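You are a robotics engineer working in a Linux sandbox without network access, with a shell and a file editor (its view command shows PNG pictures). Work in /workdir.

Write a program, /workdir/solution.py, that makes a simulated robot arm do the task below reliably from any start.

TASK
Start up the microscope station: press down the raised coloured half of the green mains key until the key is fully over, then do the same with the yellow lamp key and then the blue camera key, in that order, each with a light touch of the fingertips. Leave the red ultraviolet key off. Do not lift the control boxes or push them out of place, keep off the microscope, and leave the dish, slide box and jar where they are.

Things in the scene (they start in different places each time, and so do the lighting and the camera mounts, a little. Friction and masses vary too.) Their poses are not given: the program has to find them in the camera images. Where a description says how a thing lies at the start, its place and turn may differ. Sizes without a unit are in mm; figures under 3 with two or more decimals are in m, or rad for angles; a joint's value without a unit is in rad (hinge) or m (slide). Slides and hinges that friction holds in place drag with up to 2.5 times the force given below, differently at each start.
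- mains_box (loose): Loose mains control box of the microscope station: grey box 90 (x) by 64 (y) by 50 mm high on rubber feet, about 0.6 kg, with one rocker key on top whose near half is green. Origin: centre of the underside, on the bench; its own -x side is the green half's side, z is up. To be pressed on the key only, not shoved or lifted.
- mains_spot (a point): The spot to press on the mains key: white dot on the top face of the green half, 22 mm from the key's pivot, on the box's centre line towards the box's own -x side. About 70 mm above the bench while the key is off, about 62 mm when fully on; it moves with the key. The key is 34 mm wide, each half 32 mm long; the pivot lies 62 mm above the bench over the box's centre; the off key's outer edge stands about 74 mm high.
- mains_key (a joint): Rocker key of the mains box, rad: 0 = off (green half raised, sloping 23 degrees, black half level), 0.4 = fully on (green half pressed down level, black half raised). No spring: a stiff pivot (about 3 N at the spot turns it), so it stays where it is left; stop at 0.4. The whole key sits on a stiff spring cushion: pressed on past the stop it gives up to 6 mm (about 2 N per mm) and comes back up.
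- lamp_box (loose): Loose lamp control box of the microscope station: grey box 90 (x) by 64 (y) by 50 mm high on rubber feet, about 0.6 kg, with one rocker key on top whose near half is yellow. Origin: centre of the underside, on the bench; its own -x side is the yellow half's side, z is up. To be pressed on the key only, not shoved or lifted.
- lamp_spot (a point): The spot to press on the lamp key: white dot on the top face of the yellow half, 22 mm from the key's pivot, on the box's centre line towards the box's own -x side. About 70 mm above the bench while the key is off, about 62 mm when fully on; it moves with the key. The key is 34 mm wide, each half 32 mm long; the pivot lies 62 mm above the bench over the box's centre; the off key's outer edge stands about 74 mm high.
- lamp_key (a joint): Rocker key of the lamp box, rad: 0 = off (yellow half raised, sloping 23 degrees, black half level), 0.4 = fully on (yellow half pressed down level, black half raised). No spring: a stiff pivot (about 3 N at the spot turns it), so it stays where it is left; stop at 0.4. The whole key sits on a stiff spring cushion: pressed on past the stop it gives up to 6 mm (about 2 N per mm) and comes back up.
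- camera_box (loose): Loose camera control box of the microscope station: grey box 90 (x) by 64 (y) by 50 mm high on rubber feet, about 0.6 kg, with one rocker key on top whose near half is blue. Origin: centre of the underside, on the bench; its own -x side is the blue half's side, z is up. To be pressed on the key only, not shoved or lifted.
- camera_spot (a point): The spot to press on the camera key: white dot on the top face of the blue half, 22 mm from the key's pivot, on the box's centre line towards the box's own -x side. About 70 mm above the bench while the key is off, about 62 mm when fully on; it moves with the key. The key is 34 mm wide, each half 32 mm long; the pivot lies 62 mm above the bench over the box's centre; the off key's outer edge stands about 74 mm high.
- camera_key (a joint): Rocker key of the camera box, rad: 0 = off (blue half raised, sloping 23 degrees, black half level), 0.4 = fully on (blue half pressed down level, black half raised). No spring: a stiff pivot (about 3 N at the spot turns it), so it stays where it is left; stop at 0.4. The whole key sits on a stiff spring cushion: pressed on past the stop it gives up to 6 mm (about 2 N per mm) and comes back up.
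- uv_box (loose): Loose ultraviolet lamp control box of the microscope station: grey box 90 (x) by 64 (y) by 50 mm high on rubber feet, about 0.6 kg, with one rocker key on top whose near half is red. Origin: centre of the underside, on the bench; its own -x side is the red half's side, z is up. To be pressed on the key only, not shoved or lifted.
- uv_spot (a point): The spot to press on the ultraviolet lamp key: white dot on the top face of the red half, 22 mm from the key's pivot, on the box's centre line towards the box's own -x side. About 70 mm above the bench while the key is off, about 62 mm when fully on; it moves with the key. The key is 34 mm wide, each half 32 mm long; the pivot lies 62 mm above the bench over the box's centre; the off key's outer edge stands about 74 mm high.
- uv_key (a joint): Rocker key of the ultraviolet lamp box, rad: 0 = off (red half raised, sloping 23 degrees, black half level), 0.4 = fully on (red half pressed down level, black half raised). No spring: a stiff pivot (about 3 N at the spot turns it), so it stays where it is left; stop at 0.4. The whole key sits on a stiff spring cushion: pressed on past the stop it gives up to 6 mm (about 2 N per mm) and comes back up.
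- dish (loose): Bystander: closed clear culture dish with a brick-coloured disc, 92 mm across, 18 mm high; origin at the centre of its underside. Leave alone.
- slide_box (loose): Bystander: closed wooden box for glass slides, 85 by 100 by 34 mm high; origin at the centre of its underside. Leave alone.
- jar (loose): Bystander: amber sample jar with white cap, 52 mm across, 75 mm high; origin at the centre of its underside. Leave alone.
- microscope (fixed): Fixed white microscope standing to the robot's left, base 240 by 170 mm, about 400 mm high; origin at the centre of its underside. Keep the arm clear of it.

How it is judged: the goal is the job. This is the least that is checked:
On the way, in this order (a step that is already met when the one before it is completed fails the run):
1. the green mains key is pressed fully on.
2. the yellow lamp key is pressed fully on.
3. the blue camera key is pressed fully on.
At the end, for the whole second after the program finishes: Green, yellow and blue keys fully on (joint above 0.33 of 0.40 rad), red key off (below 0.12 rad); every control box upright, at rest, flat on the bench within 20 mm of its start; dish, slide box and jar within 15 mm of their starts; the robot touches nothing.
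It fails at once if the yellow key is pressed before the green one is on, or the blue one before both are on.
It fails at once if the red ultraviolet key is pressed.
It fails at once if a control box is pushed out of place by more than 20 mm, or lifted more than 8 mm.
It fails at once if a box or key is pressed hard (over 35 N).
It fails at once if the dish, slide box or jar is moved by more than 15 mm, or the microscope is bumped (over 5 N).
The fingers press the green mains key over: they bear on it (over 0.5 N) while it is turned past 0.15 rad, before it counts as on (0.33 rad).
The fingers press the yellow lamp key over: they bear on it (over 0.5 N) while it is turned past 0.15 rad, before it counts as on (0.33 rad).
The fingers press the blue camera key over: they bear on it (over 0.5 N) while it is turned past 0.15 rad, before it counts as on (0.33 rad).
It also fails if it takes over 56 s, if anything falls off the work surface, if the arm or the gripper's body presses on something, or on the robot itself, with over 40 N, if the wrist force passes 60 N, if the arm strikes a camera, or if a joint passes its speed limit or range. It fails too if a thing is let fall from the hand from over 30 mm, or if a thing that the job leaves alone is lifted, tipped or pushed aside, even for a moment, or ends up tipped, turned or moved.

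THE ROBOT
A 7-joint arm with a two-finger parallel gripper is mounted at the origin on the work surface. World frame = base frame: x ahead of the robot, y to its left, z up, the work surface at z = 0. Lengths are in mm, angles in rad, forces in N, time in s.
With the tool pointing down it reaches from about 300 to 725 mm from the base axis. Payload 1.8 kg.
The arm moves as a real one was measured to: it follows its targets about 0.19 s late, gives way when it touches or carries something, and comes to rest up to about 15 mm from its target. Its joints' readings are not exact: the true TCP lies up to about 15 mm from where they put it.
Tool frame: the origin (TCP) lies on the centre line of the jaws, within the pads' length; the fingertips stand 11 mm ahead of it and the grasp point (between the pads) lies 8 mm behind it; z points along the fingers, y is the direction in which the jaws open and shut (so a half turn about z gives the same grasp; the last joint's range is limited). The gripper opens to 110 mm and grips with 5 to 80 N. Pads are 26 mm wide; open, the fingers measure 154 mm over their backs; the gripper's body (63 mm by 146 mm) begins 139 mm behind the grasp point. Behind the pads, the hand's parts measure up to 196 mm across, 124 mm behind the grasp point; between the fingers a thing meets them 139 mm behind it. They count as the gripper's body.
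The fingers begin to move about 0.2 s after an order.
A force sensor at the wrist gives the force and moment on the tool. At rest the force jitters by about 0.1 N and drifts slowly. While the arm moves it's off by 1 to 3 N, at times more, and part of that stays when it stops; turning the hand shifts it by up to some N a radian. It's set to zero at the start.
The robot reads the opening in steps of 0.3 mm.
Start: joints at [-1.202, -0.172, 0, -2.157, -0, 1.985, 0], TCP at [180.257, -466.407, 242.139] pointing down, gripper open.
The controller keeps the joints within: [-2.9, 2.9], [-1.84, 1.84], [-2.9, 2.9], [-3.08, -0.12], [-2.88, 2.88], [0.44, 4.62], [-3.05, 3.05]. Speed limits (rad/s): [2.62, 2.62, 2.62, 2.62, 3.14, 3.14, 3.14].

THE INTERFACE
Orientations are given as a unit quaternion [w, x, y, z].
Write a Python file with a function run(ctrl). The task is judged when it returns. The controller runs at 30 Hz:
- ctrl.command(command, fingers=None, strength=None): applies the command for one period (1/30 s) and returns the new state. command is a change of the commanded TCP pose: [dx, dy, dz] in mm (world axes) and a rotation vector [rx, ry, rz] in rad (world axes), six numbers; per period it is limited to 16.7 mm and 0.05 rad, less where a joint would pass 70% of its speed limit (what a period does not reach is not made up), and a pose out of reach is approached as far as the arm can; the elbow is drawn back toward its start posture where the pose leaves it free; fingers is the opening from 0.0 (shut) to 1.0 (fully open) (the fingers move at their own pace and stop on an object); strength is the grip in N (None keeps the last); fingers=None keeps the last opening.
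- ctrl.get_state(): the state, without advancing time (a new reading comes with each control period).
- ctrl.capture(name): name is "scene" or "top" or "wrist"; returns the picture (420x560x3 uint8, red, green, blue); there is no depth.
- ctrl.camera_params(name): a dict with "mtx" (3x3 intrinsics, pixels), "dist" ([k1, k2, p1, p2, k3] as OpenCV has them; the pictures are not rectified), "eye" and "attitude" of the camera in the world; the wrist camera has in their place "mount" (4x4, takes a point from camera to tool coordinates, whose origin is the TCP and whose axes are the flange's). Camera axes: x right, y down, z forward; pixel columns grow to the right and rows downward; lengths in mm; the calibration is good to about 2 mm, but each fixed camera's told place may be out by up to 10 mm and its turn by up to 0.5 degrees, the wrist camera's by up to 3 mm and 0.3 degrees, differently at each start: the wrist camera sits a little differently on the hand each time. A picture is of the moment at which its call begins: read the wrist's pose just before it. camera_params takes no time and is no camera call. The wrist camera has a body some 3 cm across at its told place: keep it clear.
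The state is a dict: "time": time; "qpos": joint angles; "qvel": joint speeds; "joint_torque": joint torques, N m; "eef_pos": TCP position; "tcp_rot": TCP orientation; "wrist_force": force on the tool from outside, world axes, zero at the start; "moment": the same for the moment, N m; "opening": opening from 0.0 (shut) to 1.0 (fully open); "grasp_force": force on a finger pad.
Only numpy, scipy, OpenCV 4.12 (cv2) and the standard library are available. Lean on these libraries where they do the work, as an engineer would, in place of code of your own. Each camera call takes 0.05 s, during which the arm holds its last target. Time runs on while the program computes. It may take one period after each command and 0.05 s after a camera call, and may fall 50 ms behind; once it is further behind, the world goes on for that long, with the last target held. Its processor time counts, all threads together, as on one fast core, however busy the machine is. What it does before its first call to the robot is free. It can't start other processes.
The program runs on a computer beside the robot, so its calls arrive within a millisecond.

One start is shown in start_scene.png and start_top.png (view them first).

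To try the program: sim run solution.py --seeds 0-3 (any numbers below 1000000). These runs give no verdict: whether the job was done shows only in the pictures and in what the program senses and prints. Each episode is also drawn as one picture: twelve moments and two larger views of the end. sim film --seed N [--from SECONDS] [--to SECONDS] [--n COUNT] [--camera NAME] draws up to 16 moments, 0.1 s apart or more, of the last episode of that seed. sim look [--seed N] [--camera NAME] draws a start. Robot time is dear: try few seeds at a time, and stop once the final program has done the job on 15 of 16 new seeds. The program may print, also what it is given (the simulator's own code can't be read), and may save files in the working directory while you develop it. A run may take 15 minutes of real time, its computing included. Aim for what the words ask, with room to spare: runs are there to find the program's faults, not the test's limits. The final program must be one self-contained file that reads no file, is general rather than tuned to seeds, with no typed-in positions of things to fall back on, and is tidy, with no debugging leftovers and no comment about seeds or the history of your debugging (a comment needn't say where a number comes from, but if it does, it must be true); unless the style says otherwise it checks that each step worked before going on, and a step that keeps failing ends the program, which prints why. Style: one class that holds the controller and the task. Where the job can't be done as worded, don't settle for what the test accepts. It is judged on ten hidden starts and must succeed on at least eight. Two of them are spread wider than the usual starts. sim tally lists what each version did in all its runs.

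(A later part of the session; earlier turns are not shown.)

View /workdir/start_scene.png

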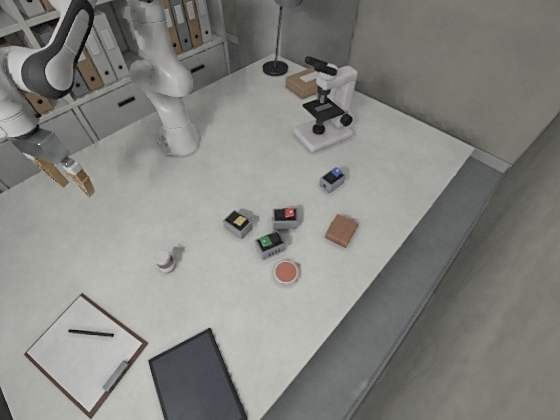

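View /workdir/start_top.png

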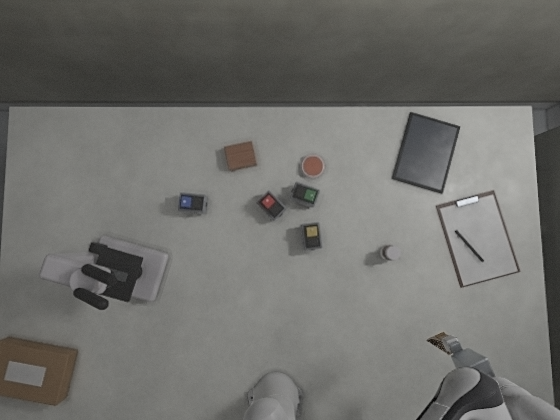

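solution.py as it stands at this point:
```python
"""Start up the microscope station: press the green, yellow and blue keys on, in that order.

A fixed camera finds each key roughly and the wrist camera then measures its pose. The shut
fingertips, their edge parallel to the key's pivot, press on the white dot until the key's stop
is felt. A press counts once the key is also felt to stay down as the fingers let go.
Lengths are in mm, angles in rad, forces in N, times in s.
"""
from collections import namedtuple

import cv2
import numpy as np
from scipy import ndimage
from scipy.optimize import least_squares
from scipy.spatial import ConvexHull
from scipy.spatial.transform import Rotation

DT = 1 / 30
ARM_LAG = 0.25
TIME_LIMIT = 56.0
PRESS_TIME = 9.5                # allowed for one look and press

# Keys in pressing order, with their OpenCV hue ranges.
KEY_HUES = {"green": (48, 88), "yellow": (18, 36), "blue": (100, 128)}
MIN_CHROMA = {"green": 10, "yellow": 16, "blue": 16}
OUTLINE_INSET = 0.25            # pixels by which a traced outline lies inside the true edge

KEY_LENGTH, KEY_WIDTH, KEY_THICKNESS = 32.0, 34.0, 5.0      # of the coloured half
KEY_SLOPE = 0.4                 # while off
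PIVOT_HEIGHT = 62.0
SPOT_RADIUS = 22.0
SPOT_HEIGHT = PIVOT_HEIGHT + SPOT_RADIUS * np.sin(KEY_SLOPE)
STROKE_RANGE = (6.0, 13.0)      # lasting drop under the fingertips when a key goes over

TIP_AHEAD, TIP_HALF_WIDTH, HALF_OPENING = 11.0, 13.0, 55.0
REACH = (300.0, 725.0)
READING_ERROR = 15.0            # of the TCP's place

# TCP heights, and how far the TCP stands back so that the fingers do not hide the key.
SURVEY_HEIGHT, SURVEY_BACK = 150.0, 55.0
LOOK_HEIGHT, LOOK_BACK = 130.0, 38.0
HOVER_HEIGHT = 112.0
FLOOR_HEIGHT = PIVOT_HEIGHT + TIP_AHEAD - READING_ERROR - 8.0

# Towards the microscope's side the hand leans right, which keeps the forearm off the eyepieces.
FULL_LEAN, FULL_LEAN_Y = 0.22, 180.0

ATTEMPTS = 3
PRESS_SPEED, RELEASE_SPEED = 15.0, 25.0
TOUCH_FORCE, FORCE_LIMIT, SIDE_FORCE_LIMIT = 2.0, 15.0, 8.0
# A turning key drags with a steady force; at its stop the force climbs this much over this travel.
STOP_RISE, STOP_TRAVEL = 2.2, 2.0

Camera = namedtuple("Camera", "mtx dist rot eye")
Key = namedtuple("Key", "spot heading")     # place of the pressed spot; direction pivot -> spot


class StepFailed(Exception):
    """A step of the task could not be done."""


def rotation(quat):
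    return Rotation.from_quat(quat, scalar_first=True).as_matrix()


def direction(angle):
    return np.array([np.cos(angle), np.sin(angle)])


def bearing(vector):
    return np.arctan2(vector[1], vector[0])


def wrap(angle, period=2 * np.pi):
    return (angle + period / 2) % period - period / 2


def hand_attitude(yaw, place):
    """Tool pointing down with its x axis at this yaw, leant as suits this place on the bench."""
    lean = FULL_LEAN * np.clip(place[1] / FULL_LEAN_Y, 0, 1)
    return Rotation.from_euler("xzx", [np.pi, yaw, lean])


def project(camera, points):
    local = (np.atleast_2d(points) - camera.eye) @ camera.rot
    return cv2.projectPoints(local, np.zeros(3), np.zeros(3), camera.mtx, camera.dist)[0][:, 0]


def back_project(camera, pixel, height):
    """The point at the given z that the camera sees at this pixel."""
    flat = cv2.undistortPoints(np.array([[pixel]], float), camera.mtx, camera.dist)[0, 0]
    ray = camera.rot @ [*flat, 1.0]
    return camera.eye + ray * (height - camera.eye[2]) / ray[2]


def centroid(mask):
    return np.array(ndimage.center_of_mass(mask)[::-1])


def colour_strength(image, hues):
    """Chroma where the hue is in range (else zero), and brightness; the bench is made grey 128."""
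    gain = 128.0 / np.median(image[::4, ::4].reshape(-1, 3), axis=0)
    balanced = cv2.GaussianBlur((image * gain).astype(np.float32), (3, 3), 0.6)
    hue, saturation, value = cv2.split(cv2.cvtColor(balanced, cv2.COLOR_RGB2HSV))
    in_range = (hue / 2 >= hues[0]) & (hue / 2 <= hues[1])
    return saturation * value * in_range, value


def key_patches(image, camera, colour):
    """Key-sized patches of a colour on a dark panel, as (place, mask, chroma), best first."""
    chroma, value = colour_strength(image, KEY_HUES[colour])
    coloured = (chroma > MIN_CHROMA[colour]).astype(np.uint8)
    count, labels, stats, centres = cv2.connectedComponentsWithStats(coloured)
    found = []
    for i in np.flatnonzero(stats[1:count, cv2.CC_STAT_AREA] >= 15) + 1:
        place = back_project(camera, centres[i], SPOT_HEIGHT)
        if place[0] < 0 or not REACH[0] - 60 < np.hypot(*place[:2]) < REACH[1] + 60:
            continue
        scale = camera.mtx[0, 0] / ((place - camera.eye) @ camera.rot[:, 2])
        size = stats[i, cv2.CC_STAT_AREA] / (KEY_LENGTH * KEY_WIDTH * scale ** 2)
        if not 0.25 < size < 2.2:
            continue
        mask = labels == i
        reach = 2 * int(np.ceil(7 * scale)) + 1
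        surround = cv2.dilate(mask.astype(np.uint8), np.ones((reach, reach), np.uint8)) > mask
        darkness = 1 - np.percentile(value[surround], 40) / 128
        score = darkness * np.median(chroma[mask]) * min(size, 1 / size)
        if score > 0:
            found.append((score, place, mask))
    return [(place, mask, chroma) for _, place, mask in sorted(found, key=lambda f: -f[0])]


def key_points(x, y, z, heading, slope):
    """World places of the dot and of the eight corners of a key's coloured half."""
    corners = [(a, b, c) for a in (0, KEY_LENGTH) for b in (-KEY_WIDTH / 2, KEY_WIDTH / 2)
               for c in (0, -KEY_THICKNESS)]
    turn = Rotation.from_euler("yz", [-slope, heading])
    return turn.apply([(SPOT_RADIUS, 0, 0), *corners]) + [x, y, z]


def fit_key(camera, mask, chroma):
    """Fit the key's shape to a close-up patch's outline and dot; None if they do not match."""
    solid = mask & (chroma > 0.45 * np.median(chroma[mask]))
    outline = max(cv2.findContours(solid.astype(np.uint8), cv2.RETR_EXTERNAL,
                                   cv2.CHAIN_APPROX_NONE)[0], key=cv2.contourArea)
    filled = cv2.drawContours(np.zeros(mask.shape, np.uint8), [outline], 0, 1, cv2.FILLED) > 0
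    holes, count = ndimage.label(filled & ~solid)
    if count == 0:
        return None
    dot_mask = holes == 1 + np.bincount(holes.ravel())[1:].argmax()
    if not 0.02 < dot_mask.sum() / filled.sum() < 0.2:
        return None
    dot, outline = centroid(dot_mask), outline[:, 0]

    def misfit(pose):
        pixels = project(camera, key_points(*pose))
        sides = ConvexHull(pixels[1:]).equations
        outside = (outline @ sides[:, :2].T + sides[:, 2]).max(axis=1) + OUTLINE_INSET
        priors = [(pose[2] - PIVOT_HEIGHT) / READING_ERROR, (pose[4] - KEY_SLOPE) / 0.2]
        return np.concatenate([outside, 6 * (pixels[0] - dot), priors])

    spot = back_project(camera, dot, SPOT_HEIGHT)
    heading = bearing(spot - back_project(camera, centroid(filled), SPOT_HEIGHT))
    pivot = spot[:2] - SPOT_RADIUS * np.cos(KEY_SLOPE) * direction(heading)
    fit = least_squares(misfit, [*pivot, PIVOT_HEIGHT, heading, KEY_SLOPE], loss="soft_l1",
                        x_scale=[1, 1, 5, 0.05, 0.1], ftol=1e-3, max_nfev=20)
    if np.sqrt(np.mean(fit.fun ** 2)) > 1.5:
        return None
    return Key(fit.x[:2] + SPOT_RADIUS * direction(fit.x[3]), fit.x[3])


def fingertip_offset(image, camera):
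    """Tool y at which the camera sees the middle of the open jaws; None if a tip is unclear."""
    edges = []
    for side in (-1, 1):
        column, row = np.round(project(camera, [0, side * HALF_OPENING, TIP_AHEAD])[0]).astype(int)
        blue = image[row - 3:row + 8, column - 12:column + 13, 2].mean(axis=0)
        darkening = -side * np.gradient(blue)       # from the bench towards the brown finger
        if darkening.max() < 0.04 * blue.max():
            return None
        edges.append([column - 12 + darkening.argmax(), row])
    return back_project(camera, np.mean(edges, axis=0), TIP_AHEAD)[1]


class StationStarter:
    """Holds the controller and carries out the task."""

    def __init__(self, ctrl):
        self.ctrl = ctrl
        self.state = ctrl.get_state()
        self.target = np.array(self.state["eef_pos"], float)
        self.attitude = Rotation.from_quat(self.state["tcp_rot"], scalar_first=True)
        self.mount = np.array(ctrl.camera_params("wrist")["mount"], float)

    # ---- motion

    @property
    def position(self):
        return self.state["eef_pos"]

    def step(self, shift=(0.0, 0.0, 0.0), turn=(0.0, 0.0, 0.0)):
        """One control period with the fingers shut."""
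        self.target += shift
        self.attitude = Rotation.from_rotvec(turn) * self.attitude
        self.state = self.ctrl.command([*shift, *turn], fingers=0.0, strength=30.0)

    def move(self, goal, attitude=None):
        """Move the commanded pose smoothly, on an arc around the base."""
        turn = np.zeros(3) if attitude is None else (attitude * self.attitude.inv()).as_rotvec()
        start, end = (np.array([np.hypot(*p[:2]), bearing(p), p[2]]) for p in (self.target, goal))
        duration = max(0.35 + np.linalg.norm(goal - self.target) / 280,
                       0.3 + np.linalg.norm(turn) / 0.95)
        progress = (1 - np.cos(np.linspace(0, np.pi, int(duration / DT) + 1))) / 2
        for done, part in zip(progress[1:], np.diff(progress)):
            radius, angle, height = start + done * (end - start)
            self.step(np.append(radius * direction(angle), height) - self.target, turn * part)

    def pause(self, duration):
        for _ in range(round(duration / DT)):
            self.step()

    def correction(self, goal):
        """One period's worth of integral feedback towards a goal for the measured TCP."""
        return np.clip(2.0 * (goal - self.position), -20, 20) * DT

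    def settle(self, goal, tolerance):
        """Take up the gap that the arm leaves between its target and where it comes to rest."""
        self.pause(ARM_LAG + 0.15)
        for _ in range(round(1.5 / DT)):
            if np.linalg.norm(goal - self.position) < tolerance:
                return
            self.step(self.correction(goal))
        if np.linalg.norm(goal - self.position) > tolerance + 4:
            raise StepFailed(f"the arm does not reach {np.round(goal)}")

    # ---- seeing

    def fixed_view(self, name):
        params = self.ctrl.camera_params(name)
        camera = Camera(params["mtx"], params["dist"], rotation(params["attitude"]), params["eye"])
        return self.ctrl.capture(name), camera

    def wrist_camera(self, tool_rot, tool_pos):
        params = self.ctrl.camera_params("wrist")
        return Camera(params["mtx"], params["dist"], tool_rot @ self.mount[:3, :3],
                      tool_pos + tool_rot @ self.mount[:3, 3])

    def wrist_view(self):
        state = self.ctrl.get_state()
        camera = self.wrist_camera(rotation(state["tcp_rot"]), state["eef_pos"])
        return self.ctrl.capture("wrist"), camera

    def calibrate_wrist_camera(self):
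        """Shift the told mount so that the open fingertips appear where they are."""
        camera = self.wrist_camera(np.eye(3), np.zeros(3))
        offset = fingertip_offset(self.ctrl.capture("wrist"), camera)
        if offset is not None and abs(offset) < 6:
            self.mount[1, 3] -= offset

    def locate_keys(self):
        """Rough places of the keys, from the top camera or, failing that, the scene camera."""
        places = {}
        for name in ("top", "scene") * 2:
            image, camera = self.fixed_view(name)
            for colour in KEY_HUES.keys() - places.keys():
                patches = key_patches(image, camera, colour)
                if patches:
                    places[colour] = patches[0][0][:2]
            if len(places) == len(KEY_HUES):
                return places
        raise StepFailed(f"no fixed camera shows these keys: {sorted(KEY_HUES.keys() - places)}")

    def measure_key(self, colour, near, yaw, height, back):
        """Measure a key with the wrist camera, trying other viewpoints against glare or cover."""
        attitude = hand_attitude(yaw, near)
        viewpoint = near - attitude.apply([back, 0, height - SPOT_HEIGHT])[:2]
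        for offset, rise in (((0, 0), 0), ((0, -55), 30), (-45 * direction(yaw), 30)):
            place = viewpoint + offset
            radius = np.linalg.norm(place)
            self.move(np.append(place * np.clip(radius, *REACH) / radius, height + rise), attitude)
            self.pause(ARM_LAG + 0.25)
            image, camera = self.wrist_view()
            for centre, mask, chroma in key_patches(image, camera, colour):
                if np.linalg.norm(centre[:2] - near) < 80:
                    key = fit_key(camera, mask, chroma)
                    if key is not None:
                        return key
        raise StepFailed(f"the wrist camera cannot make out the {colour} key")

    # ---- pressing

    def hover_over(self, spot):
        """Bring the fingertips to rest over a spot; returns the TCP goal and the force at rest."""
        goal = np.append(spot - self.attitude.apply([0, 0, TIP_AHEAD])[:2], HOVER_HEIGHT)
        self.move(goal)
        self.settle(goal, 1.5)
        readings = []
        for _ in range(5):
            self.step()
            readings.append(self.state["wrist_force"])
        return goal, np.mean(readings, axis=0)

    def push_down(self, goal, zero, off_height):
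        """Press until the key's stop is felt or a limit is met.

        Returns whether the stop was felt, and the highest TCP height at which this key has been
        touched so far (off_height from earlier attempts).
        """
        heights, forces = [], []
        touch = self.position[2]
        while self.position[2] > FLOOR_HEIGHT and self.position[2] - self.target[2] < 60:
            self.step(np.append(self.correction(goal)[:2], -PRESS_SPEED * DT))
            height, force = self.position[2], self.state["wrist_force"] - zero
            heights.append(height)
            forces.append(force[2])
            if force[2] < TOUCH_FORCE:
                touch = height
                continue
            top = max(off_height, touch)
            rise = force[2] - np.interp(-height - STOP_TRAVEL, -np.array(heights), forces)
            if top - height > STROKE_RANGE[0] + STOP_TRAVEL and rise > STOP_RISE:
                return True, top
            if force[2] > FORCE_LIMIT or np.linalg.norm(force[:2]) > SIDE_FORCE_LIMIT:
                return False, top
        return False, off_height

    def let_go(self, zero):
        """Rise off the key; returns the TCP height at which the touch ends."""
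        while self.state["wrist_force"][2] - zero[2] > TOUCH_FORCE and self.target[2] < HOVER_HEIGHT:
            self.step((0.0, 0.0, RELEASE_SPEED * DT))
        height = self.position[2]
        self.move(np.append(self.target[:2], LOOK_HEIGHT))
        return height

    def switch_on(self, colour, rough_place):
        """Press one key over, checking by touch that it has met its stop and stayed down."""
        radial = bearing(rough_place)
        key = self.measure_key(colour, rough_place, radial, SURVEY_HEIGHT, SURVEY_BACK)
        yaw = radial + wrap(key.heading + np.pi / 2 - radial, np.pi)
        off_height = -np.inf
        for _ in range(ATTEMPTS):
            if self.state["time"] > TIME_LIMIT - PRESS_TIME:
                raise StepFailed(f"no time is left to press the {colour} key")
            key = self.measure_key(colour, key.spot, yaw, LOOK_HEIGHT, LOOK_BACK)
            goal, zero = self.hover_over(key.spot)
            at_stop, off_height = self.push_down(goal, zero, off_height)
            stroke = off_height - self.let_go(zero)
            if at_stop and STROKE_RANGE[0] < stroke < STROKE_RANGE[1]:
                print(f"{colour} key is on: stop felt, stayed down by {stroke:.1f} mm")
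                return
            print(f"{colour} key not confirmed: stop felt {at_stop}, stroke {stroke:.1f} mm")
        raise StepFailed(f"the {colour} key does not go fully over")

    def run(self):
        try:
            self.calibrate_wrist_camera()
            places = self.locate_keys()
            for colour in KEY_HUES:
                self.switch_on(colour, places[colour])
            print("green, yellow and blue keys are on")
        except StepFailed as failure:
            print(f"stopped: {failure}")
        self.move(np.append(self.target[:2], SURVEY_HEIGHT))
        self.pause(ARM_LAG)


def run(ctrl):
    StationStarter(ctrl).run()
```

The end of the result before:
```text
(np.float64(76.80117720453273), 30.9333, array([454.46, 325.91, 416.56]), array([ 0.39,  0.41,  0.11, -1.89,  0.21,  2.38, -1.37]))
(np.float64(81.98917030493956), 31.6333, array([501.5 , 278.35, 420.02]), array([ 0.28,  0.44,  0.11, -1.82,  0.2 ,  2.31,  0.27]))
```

```bash
cd /workdir; sed -i 's/^STOP_RISE, STOP_TRAVEL = 2.2, 2.0/STOP_RISE, STOP_TRAVEL = 2.2, 2.5/; s/self.move(np.append(self.target\[:2\], SURVEY_HEIGHT))/self.move(np.append(self.target[:2], max(self.target[2], SURVEY_HEIGHT)))/' solution.py; cat solution.py; sim run solution.py --seeds 1000-1007
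```

```text
"""Start up the microscope station: press the green, yellow and blue keys on, in that order.

A fixed camera finds each key roughly and the wrist camera then measures its pose. The shut
fingertips, their edge parallel to the key's pivot, press on the white dot until the key's stop
is felt. A press counts once the key is also felt to stay down as the fingers let go.
Lengths are in mm, angles in rad, forces in N, times in s.
"""
from collections import namedtuple

import cv2
import numpy as np
from scipy import ndimage
from scipy.optimize import least_squares
from scipy.spatial import ConvexHull
from scipy.spatial.transform import Rotation

DT = 1 / 30
ARM_LAG = 0.25
TIME_LIMIT = 56.0
PRESS_TIME = 9.5                # allowed for one look and press

# Keys in pressing order, with their OpenCV hue ranges.
KEY_HUES = {"green": (48, 88), "yellow": (18, 36), "blue": (100, 128)}
MIN_CHROMA = {"green": 10, "yellow": 16, "blue": 16}
OUTLINE_INSET = 0.25            # pixels by which a traced outline lies inside the true edge

KEY_LENGTH, KEY_WIDTH, KEY_THICKNESS = 32.0, 34.0, 5.0      # of the coloured half
KEY_SLOPE = 0.4                 # while off
PIVOT_HEIGHT = 62.0
SPOT_RADIUS = 22.0
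SPOT_HEIGHT = PIVOT_HEIGHT + SPOT_RADIUS * np.sin(KEY_SLOPE)
STROKE_RANGE = (6.0, 13.0)      # lasting drop under the fingertips when a key goes over

TIP_AHEAD, TIP_HALF_WIDTH, HALF_OPENING = 11.0, 13.0, 55.0
REACH = (300.0, 725.0)
READING_ERROR = 15.0            # of the TCP's place

# TCP heights, and how far the TCP stands back so that the fingers do not hide the key.
SURVEY_HEIGHT, SURVEY_BACK = 150.0, 55.0
LOOK_HEIGHT, LOOK_BACK = 130.0, 38.0
HOVER_HEIGHT = 112.0
FLOOR_HEIGHT = PIVOT_HEIGHT + TIP_AHEAD - READING_ERROR - 8.0

# Towards the microscope's side the hand leans right, which keeps the forearm off the eyepieces.
FULL_LEAN, FULL_LEAN_Y = 0.22, 180.0

ATTEMPTS = 3
PRESS_SPEED, RELEASE_SPEED = 15.0, 25.0
TOUCH_FORCE, FORCE_LIMIT, SIDE_FORCE_LIMIT = 2.0, 15.0, 8.0
# A turning key drags with a steady force; at its stop the force climbs this much over this travel.
STOP_RISE, STOP_TRAVEL = 2.2, 2.5

Camera = namedtuple("Camera", "mtx dist rot eye")
Key = namedtuple("Key", "spot heading")     # place of the pressed spot; direction pivot -> spot


class StepFailed(Exception):
    """A step of the task could not be done."""


def rotation(quat):
    return Rotation.from_quat(quat, scalar_first=True).as_matrix()


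def direction(angle):
    return np.array([np.cos(angle), np.sin(angle)])


def bearing(vector):
    return np.arctan2(vector[1], vector[0])


def wrap(angle, period=2 * np.pi):
    return (angle + period / 2) % period - period / 2


def hand_attitude(yaw, place):
    """Tool pointing down with its x axis at this yaw, leant as suits this place on the bench."""
    lean = FULL_LEAN * np.clip(place[1] / FULL_LEAN_Y, 0, 1)
    return Rotation.from_euler("xzx", [np.pi, yaw, lean])


def project(camera, points):
    local = (np.atleast_2d(points) - camera.eye) @ camera.rot
    return cv2.projectPoints(local, np.zeros(3), np.zeros(3), camera.mtx, camera.dist)[0][:, 0]


def back_project(camera, pixel, height):
    """The point at the given z that the camera sees at this pixel."""
    flat = cv2.undistortPoints(np.array([[pixel]], float), camera.mtx, camera.dist)[0, 0]
    ray = camera.rot @ [*flat, 1.0]
    return camera.eye + ray * (height - camera.eye[2]) / ray[2]


def centroid(mask):
    return np.array(ndimage.center_of_mass(mask)[::-1])


def colour_strength(image, hues):
    """Chroma where the hue is in range (else zero), and brightness; the bench is made grey 128."""
    gain = 128.0 / np.median(image[::4, ::4].reshape(-1, 3), axis=0)
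    balanced = cv2.GaussianBlur((image * gain).astype(np.float32), (3, 3), 0.6)
    hue, saturation, value = cv2.split(cv2.cvtColor(balanced, cv2.COLOR_RGB2HSV))
    in_range = (hue / 2 >= hues[0]) & (hue / 2 <= hues[1])
    return saturation * value * in_range, value


def key_patches(image, camera, colour):
    """Key-sized patches of a colour on a dark panel, as (place, mask, chroma), best first."""
    chroma, value = colour_strength(image, KEY_HUES[colour])
    coloured = (chroma > MIN_CHROMA[colour]).astype(np.uint8)
    count, labels, stats, centres = cv2.connectedComponentsWithStats(coloured)
    found = []
    for i in np.flatnonzero(stats[1:count, cv2.CC_STAT_AREA] >= 15) + 1:
        place = back_project(camera, centres[i], SPOT_HEIGHT)
        if place[0] < 0 or not REACH[0] - 60 < np.hypot(*place[:2]) < REACH[1] + 60:
            continue
        scale = camera.mtx[0, 0] / ((place - camera.eye) @ camera.rot[:, 2])
        size = stats[i, cv2.CC_STAT_AREA] / (KEY_LENGTH * KEY_WIDTH * scale ** 2)
        if not 0.25 < size < 2.2:
            continue
        mask = labels == i
        reach = 2 * int(np.ceil(7 * scale)) + 1
        surround = cv2.dilate(mask.astype(np.uint8), np.ones((reach, reach), np.uint8)) > mask
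        darkness = 1 - np.percentile(value[surround], 40) / 128
        score = darkness * np.median(chroma[mask]) * min(size, 1 / size)
        if score > 0:
            found.append((score, place, mask))
    return [(place, mask, chroma) for _, place, mask in sorted(found, key=lambda f: -f[0])]


def key_points(x, y, z, heading, slope):
    """World places of the dot and of the eight corners of a key's coloured half."""
    corners = [(a, b, c) for a in (0, KEY_LENGTH) for b in (-KEY_WIDTH / 2, KEY_WIDTH / 2)
               for c in (0, -KEY_THICKNESS)]
    turn = Rotation.from_euler("yz", [-slope, heading])
    return turn.apply([(SPOT_RADIUS, 0, 0), *corners]) + [x, y, z]


def fit_key(camera, mask, chroma):
    """Fit the key's shape to a close-up patch's outline and dot; None if they do not match."""
    solid = mask & (chroma > 0.45 * np.median(chroma[mask]))
    outline = max(cv2.findContours(solid.astype(np.uint8), cv2.RETR_EXTERNAL,
                                   cv2.CHAIN_APPROX_NONE)[0], key=cv2.contourArea)
    filled = cv2.drawContours(np.zeros(mask.shape, np.uint8), [outline], 0, 1, cv2.FILLED) > 0
    holes, count = ndimage.label(filled & ~solid)
    if count == 0:
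        return None
    dot_mask = holes == 1 + np.bincount(holes.ravel())[1:].argmax()
    if not 0.02 < dot_mask.sum() / filled.sum() < 0.2:
        return None
    dot, outline = centroid(dot_mask), outline[:, 0]

    def misfit(pose):
        pixels = project(camera, key_points(*pose))
        sides = ConvexHull(pixels[1:]).equations
        outside = (outline @ sides[:, :2].T + sides[:, 2]).max(axis=1) + OUTLINE_INSET
        priors = [(pose[2] - PIVOT_HEIGHT) / READING_ERROR, (pose[4] - KEY_SLOPE) / 0.2]
        return np.concatenate([outside, 6 * (pixels[0] - dot), priors])

    spot = back_project(camera, dot, SPOT_HEIGHT)
    heading = bearing(spot - back_project(camera, centroid(filled), SPOT_HEIGHT))
    pivot = spot[:2] - SPOT_RADIUS * np.cos(KEY_SLOPE) * direction(heading)
    fit = least_squares(misfit, [*pivot, PIVOT_HEIGHT, heading, KEY_SLOPE], loss="soft_l1",
                        x_scale=[1, 1, 5, 0.05, 0.1], ftol=1e-3, max_nfev=20)
    if np.sqrt(np.mean(fit.fun ** 2)) > 1.5:
        return None
    return Key(fit.x[:2] + SPOT_RADIUS * direction(fit.x[3]), fit.x[3])


def fingertip_offset(image, camera):
    """Tool y at which the camera sees the middle of the open jaws; None if a tip is unclear."""
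    edges = []
    for side in (-1, 1):
        column, row = np.round(project(camera, [0, side * HALF_OPENING, TIP_AHEAD])[0]).astype(int)
        blue = image[row - 3:row + 8, column - 12:column + 13, 2].mean(axis=0)
        darkening = -side * np.gradient(blue)       # from the bench towards the brown finger
        if darkening.max() < 0.04 * blue.max():
            return None
        edges.append([column - 12 + darkening.argmax(), row])
    return back_project(camera, np.mean(edges, axis=0), TIP_AHEAD)[1]


class StationStarter:
    """Holds the controller and carries out the task."""

    def __init__(self, ctrl):
        self.ctrl = ctrl
        self.state = ctrl.get_state()
        self.target = np.array(self.state["eef_pos"], float)
        self.attitude = Rotation.from_quat(self.state["tcp_rot"], scalar_first=True)
        self.mount = np.array(ctrl.camera_params("wrist")["mount"], float)

    # ---- motion

    @property
    def position(self):
        return self.state["eef_pos"]

    def step(self, shift=(0.0, 0.0, 0.0), turn=(0.0, 0.0, 0.0)):
        """One control period with the fingers shut."""
        self.target += shift
        self.attitude = Rotation.from_rotvec(turn) * self.attitude
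        self.state = self.ctrl.command([*shift, *turn], fingers=0.0, strength=30.0)

    def move(self, goal, attitude=None):
        """Move the commanded pose smoothly, on an arc around the base."""
        turn = np.zeros(3) if attitude is None else (attitude * self.attitude.inv()).as_rotvec()
        start, end = (np.array([np.hypot(*p[:2]), bearing(p), p[2]]) for p in (self.target, goal))
        duration = max(0.35 + np.linalg.norm(goal - self.target) / 280,
                       0.3 + np.linalg.norm(turn) / 0.95)
        progress = (1 - np.cos(np.linspace(0, np.pi, int(duration / DT) + 1))) / 2
        for done, part in zip(progress[1:], np.diff(progress)):
            radius, angle, height = start + done * (end - start)
            self.step(np.append(radius * direction(angle), height) - self.target, turn * part)

    def pause(self, duration):
        for _ in range(round(duration / DT)):
            self.step()

    def correction(self, goal):
        """One period's worth of integral feedback towards a goal for the measured TCP."""
        return np.clip(2.0 * (goal - self.position), -20, 20) * DT

    def settle(self, goal, tolerance):
        """Take up the gap that the arm leaves between its target and where it comes to rest."""
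        self.pause(ARM_LAG + 0.15)
        for _ in range(round(1.5 / DT)):
            if np.linalg.norm(goal - self.position) < tolerance:
                return
            self.step(self.correction(goal))
        if np.linalg.norm(goal - self.position) > tolerance + 4:
            raise StepFailed(f"the arm does not reach {np.round(goal)}")

    # ---- seeing

    def fixed_view(self, name):
        params = self.ctrl.camera_params(name)
        camera = Camera(params["mtx"], params["dist"], rotation(params["attitude"]), params["eye"])
        return self.ctrl.capture(name), camera

    def wrist_camera(self, tool_rot, tool_pos):
        params = self.ctrl.camera_params("wrist")
        return Camera(params["mtx"], params["dist"], tool_rot @ self.mount[:3, :3],
                      tool_pos + tool_rot @ self.mount[:3, 3])

    def wrist_view(self):
        state = self.ctrl.get_state()
        camera = self.wrist_camera(rotation(state["tcp_rot"]), state["eef_pos"])
        return self.ctrl.capture("wrist"), camera

    def calibrate_wrist_camera(self):
        """Shift the told mount so that the open fingertips appear where they are."""
        camera = self.wrist_camera(np.eye(3), np.zeros(3))
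        offset = fingertip_offset(self.ctrl.capture("wrist"), camera)
        if offset is not None and abs(offset) < 6:
            self.mount[1, 3] -= offset

    def locate_keys(self):
        """Rough places of the keys, from the top camera or, failing that, the scene camera."""
        places = {}
        for name in ("top", "scene") * 2:
            image, camera = self.fixed_view(name)
            for colour in KEY_HUES.keys() - places.keys():
                patches = key_patches(image, camera, colour)
                if patches:
                    places[colour] = patches[0][0][:2]
            if len(places) == len(KEY_HUES):
                return places
        raise StepFailed(f"no fixed camera shows these keys: {sorted(KEY_HUES.keys() - places)}")

    def measure_key(self, colour, near, yaw, height, back):
        """Measure a key with the wrist camera, trying other viewpoints against glare or cover."""
        attitude = hand_attitude(yaw, near)
        viewpoint = near - attitude.apply([back, 0, height - SPOT_HEIGHT])[:2]
        for offset, rise in (((0, 0), 0), ((0, -55), 30), (-45 * direction(yaw), 30)):
            place = viewpoint + offset
            radius = np.linalg.norm(place)
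            self.move(np.append(place * np.clip(radius, *REACH) / radius, height + rise), attitude)
            self.pause(ARM_LAG + 0.25)
            image, camera = self.wrist_view()
            for centre, mask, chroma in key_patches(image, camera, colour):
                if np.linalg.norm(centre[:2] - near) < 80:
                    key = fit_key(camera, mask, chroma)
                    if key is not None:
                        return key
        raise StepFailed(f"the wrist camera cannot make out the {colour} key")

    # ---- pressing

    def hover_over(self, spot):
        """Bring the fingertips to rest over a spot; returns the TCP goal and the force at rest."""
        goal = np.append(spot - self.attitude.apply([0, 0, TIP_AHEAD])[:2], HOVER_HEIGHT)
        self.move(goal)
        self.settle(goal, 1.5)
        readings = []
        for _ in range(5):
            self.step()
            readings.append(self.state["wrist_force"])
        return goal, np.mean(readings, axis=0)

    def push_down(self, goal, zero, off_height):
        """Press until the key's stop is felt or a limit is met.

        Returns whether the stop was felt, and the highest TCP height at which this key has been
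        touched so far (off_height from earlier attempts).
        """
        heights, forces = [], []
        touch = self.position[2]
        while self.position[2] > FLOOR_HEIGHT and self.position[2] - self.target[2] < 60:
            self.step(np.append(self.correction(goal)[:2], -PRESS_SPEED * DT))
            height, force = self.position[2], self.state["wrist_force"] - zero
            heights.append(height)
            forces.append(force[2])
            if force[2] < TOUCH_FORCE:
                touch = height
                continue
            top = max(off_height, touch)
            rise = force[2] - np.interp(-height - STOP_TRAVEL, -np.array(heights), forces)
            if top - height > STROKE_RANGE[0] + STOP_TRAVEL and rise > STOP_RISE:
                return True, top
            if force[2] > FORCE_LIMIT or np.linalg.norm(force[:2]) > SIDE_FORCE_LIMIT:
                return False, top
        return False, off_height

    def let_go(self, zero):
        """Rise off the key; returns the TCP height at which the touch ends."""
        while self.state["wrist_force"][2] - zero[2] > TOUCH_FORCE and self.target[2] < HOVER_HEIGHT:
            self.step((0.0, 0.0, RELEASE_SPEED * DT))
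        height = self.position[2]
        self.move(np.append(self.target[:2], LOOK_HEIGHT))
        return height

    def switch_on(self, colour, rough_place):
        """Press one key over, checking by touch that it has met its stop and stayed down."""
        radial = bearing(rough_place)
        key = self.measure_key(colour, rough_place, radial, SURVEY_HEIGHT, SURVEY_BACK)
        yaw = radial + wrap(key.heading + np.pi / 2 - radial, np.pi)
        off_height = -np.inf
        for _ in range(ATTEMPTS):
            if self.state["time"] > TIME_LIMIT - PRESS_TIME:
                raise StepFailed(f"no time is left to press the {colour} key")
            key = self.measure_key(colour, key.spot, yaw, LOOK_HEIGHT, LOOK_BACK)
            goal, zero = self.hover_over(key.spot)
            at_stop, off_height = self.push_down(goal, zero, off_height)
            stroke = off_height - self.let_go(zero)
            if at_stop and STROKE_RANGE[0] < stroke < STROKE_RANGE[1]:
                print(f"{colour} key is on: stop felt, stayed down by {stroke:.1f} mm")
                return
            print(f"{colour} key not confirmed: stop felt {at_stop}, stroke {stroke:.1f} mm")
        raise StepFailed(f"the {colour} key does not go fully over")

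    def run(self):
        try:
            self.calibrate_wrist_camera()
            places = self.locate_keys()
            for colour in KEY_HUES:
                self.switch_on(colour, places[colour])
            print("green, yellow and blue keys are on")
        except StepFailed as failure:
            print(f"stopped: {failure}")
        self.move(np.append(self.target[:2], max(self.target[2], SURVEY_HEIGHT)))
        self.pause(ARM_LAG)


def run(ctrl):
    StationStarter(ctrl).run()
seed 1000: ran (34.87 s)
  peaks (forces smoothed over 0.04 s; joint_speed as a share of its limit): {'wrist_N': 11.37, 'joint_speed': 0.41}
  printed:
    green key is on: stop felt, stayed down by 8.7 mm
    yellow key is on: stop felt, stayed down by 9.2 mm
    blue key is on: stop felt, stayed down by 8.9 mm
    green, yellow and blue keys are on
seed 1001: ran (36.47 s)
  peaks (forces smoothed over 0.04 s; joint_speed as a share of its limit): {'wrist_N': 9.72, 'joint_speed': 0.41}
  printed:
    green key is on: stop felt, stayed down by 10.0 mm
    yellow key is on: stop felt, stayed down by 7.8 mm
    blue key is on: stop felt, stayed down by 8.4 mm
    green, yellow and blue keys are on
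seed 1002: ran (36.4 s)
  peaks (forces smoothed over 0.04 s; joint_speed as a share of its limit): {'wrist_N': 8.54, 'joint_speed': 0.4}
  printed:
    green key is on: stop felt, stayed down by 9.5 mm
    yellow key is on: stop felt, stayed down by 10.8 mm
    blue key is on: stop felt, stayed down by 8.8 mm
    green, yellow and blue keys are on
seed 1003: ran (30.77 s)
  peaks (forces smoothed over 0.04 s; joint_speed as a share of its limit): {'wrist_N': 9.49, 'joint_speed': 0.24}
  printed:
    green key is on: stop felt, stayed down by 8.6 mm
    yellow key is on: stop felt, stayed down by 10.5 mm
    blue key is on: stop felt, stayed down by 9.6 mm
    green, yellow and blue keys are on
seed 1004: ran (31.83 s)
  peaks (forces smoothed over 0.04 s; joint_speed as a share of its limit): {'wrist_N': 9.1, 'joint_speed': 0.41}
  printed:
    green key is on: stop felt, stayed down by 9.4 mm
    yellow key is on: stop felt, stayed down by 10.8 mm
    blue key is on: stop felt, stayed down by 9.8 mm
    green, yellow and blue keys are on
seed 1005: ran (35.5 s)
  peaks (forces smoothed over 0.04 s; joint_speed as a share of its limit): {'wrist_N': 9.84, 'joint_speed': 0.4}
  printed:
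    green key is on: stop felt, stayed down by 9.7 mm
    yellow key is on: stop felt, stayed down by 8.5 mm
    blue key is on: stop felt, stayed down by 8.3 mm
    green, yellow and blue keys are on
seed 1006: ran (33.7 s)
  peaks (forces smoothed over 0.04 s; joint_speed as a share of its limit): {'wrist_N': 9.97, 'joint_speed': 0.49}
  printed:
    green key is on: stop felt, stayed down by 9.8 mm
    yellow key is on: stop felt, stayed down by 9.7 mm
    blue key is on: stop felt, stayed down by 8.6 mm
    green, yellow and blue keys are on
seed 1007: ran (31.87 s)
  peaks (forces smoothed over 0.04 s; joint_speed as a share of its limit): {'wrist_N': 7.95, 'joint_speed': 0.38}
  printed:
    green key is on: stop felt, stayed down by 8.4 mm
    yellow key is on: stop felt, stayed down by 9.2 mm
    blue key is on: stop felt, stayed down by 9.4 mm
    green, yellow and blue keys are on
seed 1000 drawn, picture: /workdir/pics/film_15_1000.png
seed 1001 drawn, picture: /workdir/pics/film_15_1001.png
seed 1002 drawn, picture: /workdir/pics/film_15_1002.png
seed 1003 drawn, picture: /workdir/pics/film_15_1003.png
seed 1004 drawn, picture: /workdir/pics/film_15_1004.png
seed 1005 drawn, picture: /workdir/pics/film_15_1005.png
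seed 1006 drawn, picture: /workdir/pics/film_15_1006.png
seed 1007 drawn, picture: /workdir/pics/film_15_1007.png
8 run
```

```bash
cd /workdir; sed -i 's/^TIP_AHEAD, TIP_HALF_WIDTH, HALF_OPENING = 11.0, 13.0, 55.0/TIP_AHEAD, HALF_OPENING = 11.0, 55.0/' solution.py; grep -c TIP_HALF solution.py; sim run solution.py --seeds 1008-1015 | grep -v drawn
cat > h.py <<'E'
import cv2,glob,subprocess,numpy as np
T=[]
for s in range(1000,1016):
    f=subprocess.run(f'sim look --seed {s} --camera top',shell=True,capture_output=True,text=True).stdout.split()[-1]
    a=cv2.imread(f);b=cv2.resize(cv2.imread(glob.glob(f'pics/film_*_{s}.png')[0])[675:,600:],(560,420),interpolation=cv2.INTER_AREA)
    g=lambda i:cv2.cvtColor(i,cv2.COLOR_BGR2GRAY)
    t=np.dstack([g(b),g(b),g(a)])[115:295,130:440];t=cv2.resize(t,None,fx=1.55,fy=1.55);cv2.putText(t,str(s),(2,14),0,.5,(0,255,255));T.append(t)
cv2.imwrite('m.png',np.vstack([np.hstack(T[i:i+4]) for i in range(0,16,4)]))
E
python3 h.py; sim tally
```

View /workdir/m.png

```text
0
seed 1008: ran (34.13 s)
  peaks (forces smoothed over 0.04 s; joint_speed as a share of its limit): {'wrist_N': 9.11, 'joint_speed': 0.4}
  printed:
    green key is on: stop felt, stayed down by 8.1 mm
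    yellow key is on: stop felt, stayed down by 11.2 mm
    blue key is on: stop felt, stayed down by 8.4 mm
    green, yellow and blue keys are on
seed 1009: ran (31.77 s)
  peaks (forces smoothed over 0.04 s; joint_speed as a share of its limit): {'wrist_N': 9.7, 'joint_speed': 0.47}
  printed:
    green key is on: stop felt, stayed down by 9.3 mm
    yellow key is on: stop felt, stayed down by 9.9 mm
    blue key is on: stop felt, stayed down by 7.9 mm
    green, yellow and blue keys are on
seed 1010: ran (33.83 s)
  peaks (forces smoothed over 0.04 s; joint_speed as a share of its limit): {'wrist_N': 11.66, 'joint_speed': 0.35}
  printed:
    green key is on: stop felt, stayed down by 8.1 mm
    yellow key is on: stop felt, stayed down by 9.7 mm
    blue key is on: stop felt, stayed down by 8.7 mm
    green, yellow and blue keys are on
seed 1011: ran (33.4 s)
  peaks (forces smoothed over 0.04 s; joint_speed as a share of its limit): {'wrist_N': 9.8, 'joint_speed': 0.39}
  printed:
    green key is on: stop felt, stayed down by 8.7 mm
    yellow key is on: stop felt, stayed down by 8.2 mm
    blue key is on: stop felt, stayed down by 8.9 mm
    green, yellow and blue keys are on
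seed 1012: ran (32.9 s)
  peaks (forces smoothed over 0.04 s; joint_speed as a share of its limit): {'wrist_N': 9.34, 'joint_speed': 0.5}
  printed:
    green key is on: stop felt, stayed down by 9.4 mm
    yellow key is on: stop felt, stayed down by 8.8 mm
    blue key is on: stop felt, stayed down by 9.3 mm
    green, yellow and blue keys are on
seed 1013: ran (35.05 s)
  peaks (forces smoothed over 0.04 s; joint_speed as a share of its limit): {'wrist_N': 9.24, 'joint_speed': 0.37}
  printed:
    green key is on: stop felt, stayed down by 10.1 mm
    yellow key is on: stop felt, stayed down by 9.4 mm
    blue key is on: stop felt, stayed down by 8.9 mm
    green, yellow and blue keys are on
seed 1014: ran (34.0 s)
  peaks (forces smoothed over 0.04 s; joint_speed as a share of its limit): {'wrist_N': 10.55, 'joint_speed': 0.43}
  printed:
    green key is on: stop felt, stayed down by 10.5 mm
    yellow key is on: stop felt, stayed down by 7.6 mm
    blue key is on: stop felt, stayed down by 8.6 mm
    green, yellow and blue keys are on
seed 1015: ran (37.2 s)
  peaks (forces smoothed over 0.04 s; joint_speed as a share of its limit): {'wrist_N': 11.02, 'joint_speed': 0.41}
  printed:
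    green key is on: stop felt, stayed down by 7.5 mm
    yellow key is on: stop felt, stayed down by 8.3 mm
    blue key is on: stop felt, stayed down by 10.4 mm
    green, yellow and blue keys are on
8 run
version 1, p0.py: 1 runs, on seeds 0; peak wrist force 0 N, highest fall 0 mm, largest shift of a thing to be left alone 0 mm
version 2, p1.py: 1 runs, on seeds 1; peak wrist force 13 N, highest fall 0 mm, largest shift of a thing to be left alone 0 mm
version 3, dev.py: 2 runs, on seeds 3,17; peak wrist force 11 N, highest fall 0 mm, largest shift of a thing to be left alone 0 mm
version 4, dev.py: 3 runs, on seeds 32,42,50; peak wrist force 10 N, highest fall 0 mm, largest shift of a thing to be left alone 0 mm
version 5, solution.py: 8 runs, on seeds 1000-1007; peak wrist force 11 N, highest fall 0 mm, largest shift of a thing to be left alone 0 mm
version 6, solution.py as it stands: 8 runs, on seeds 1008-1015; peak wrist force 12 N, highest fall 0 mm, largest shift of a thing to be left alone 0 mm
```

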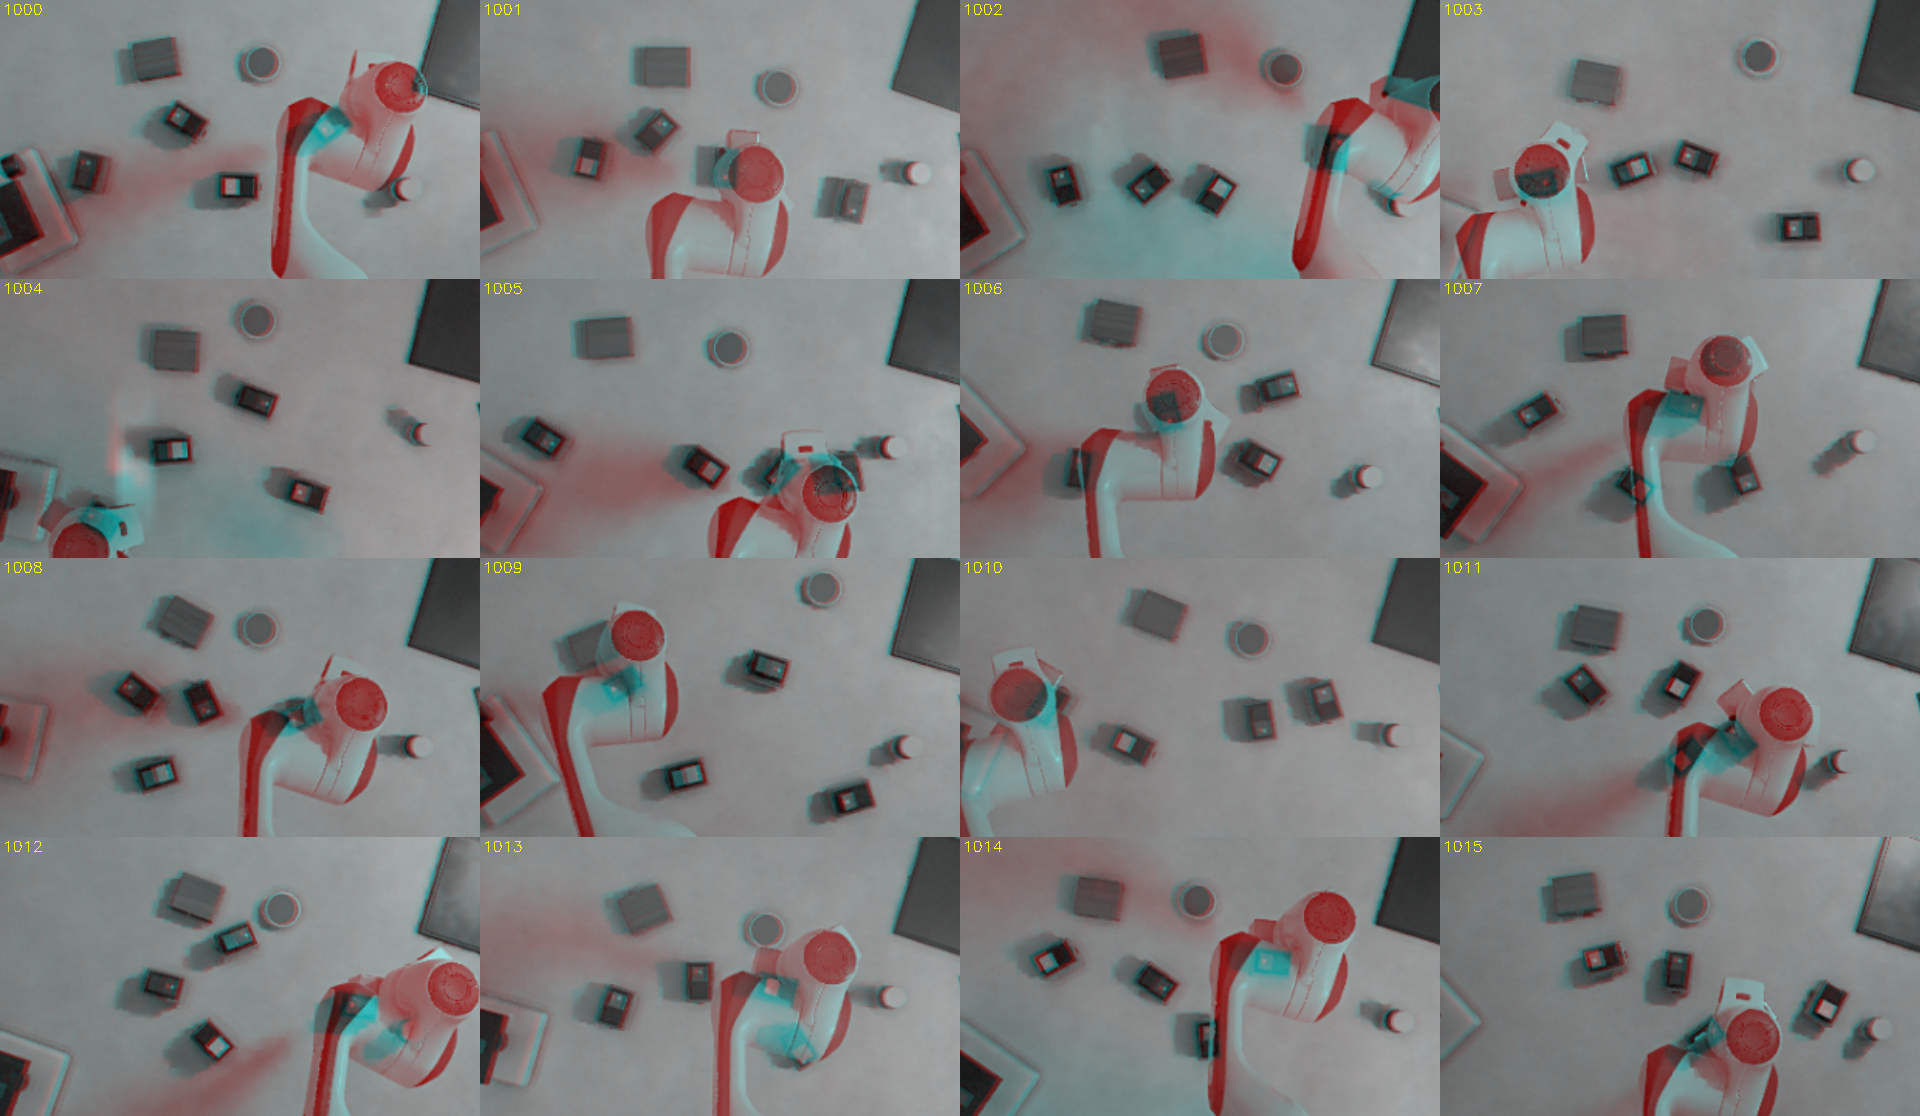

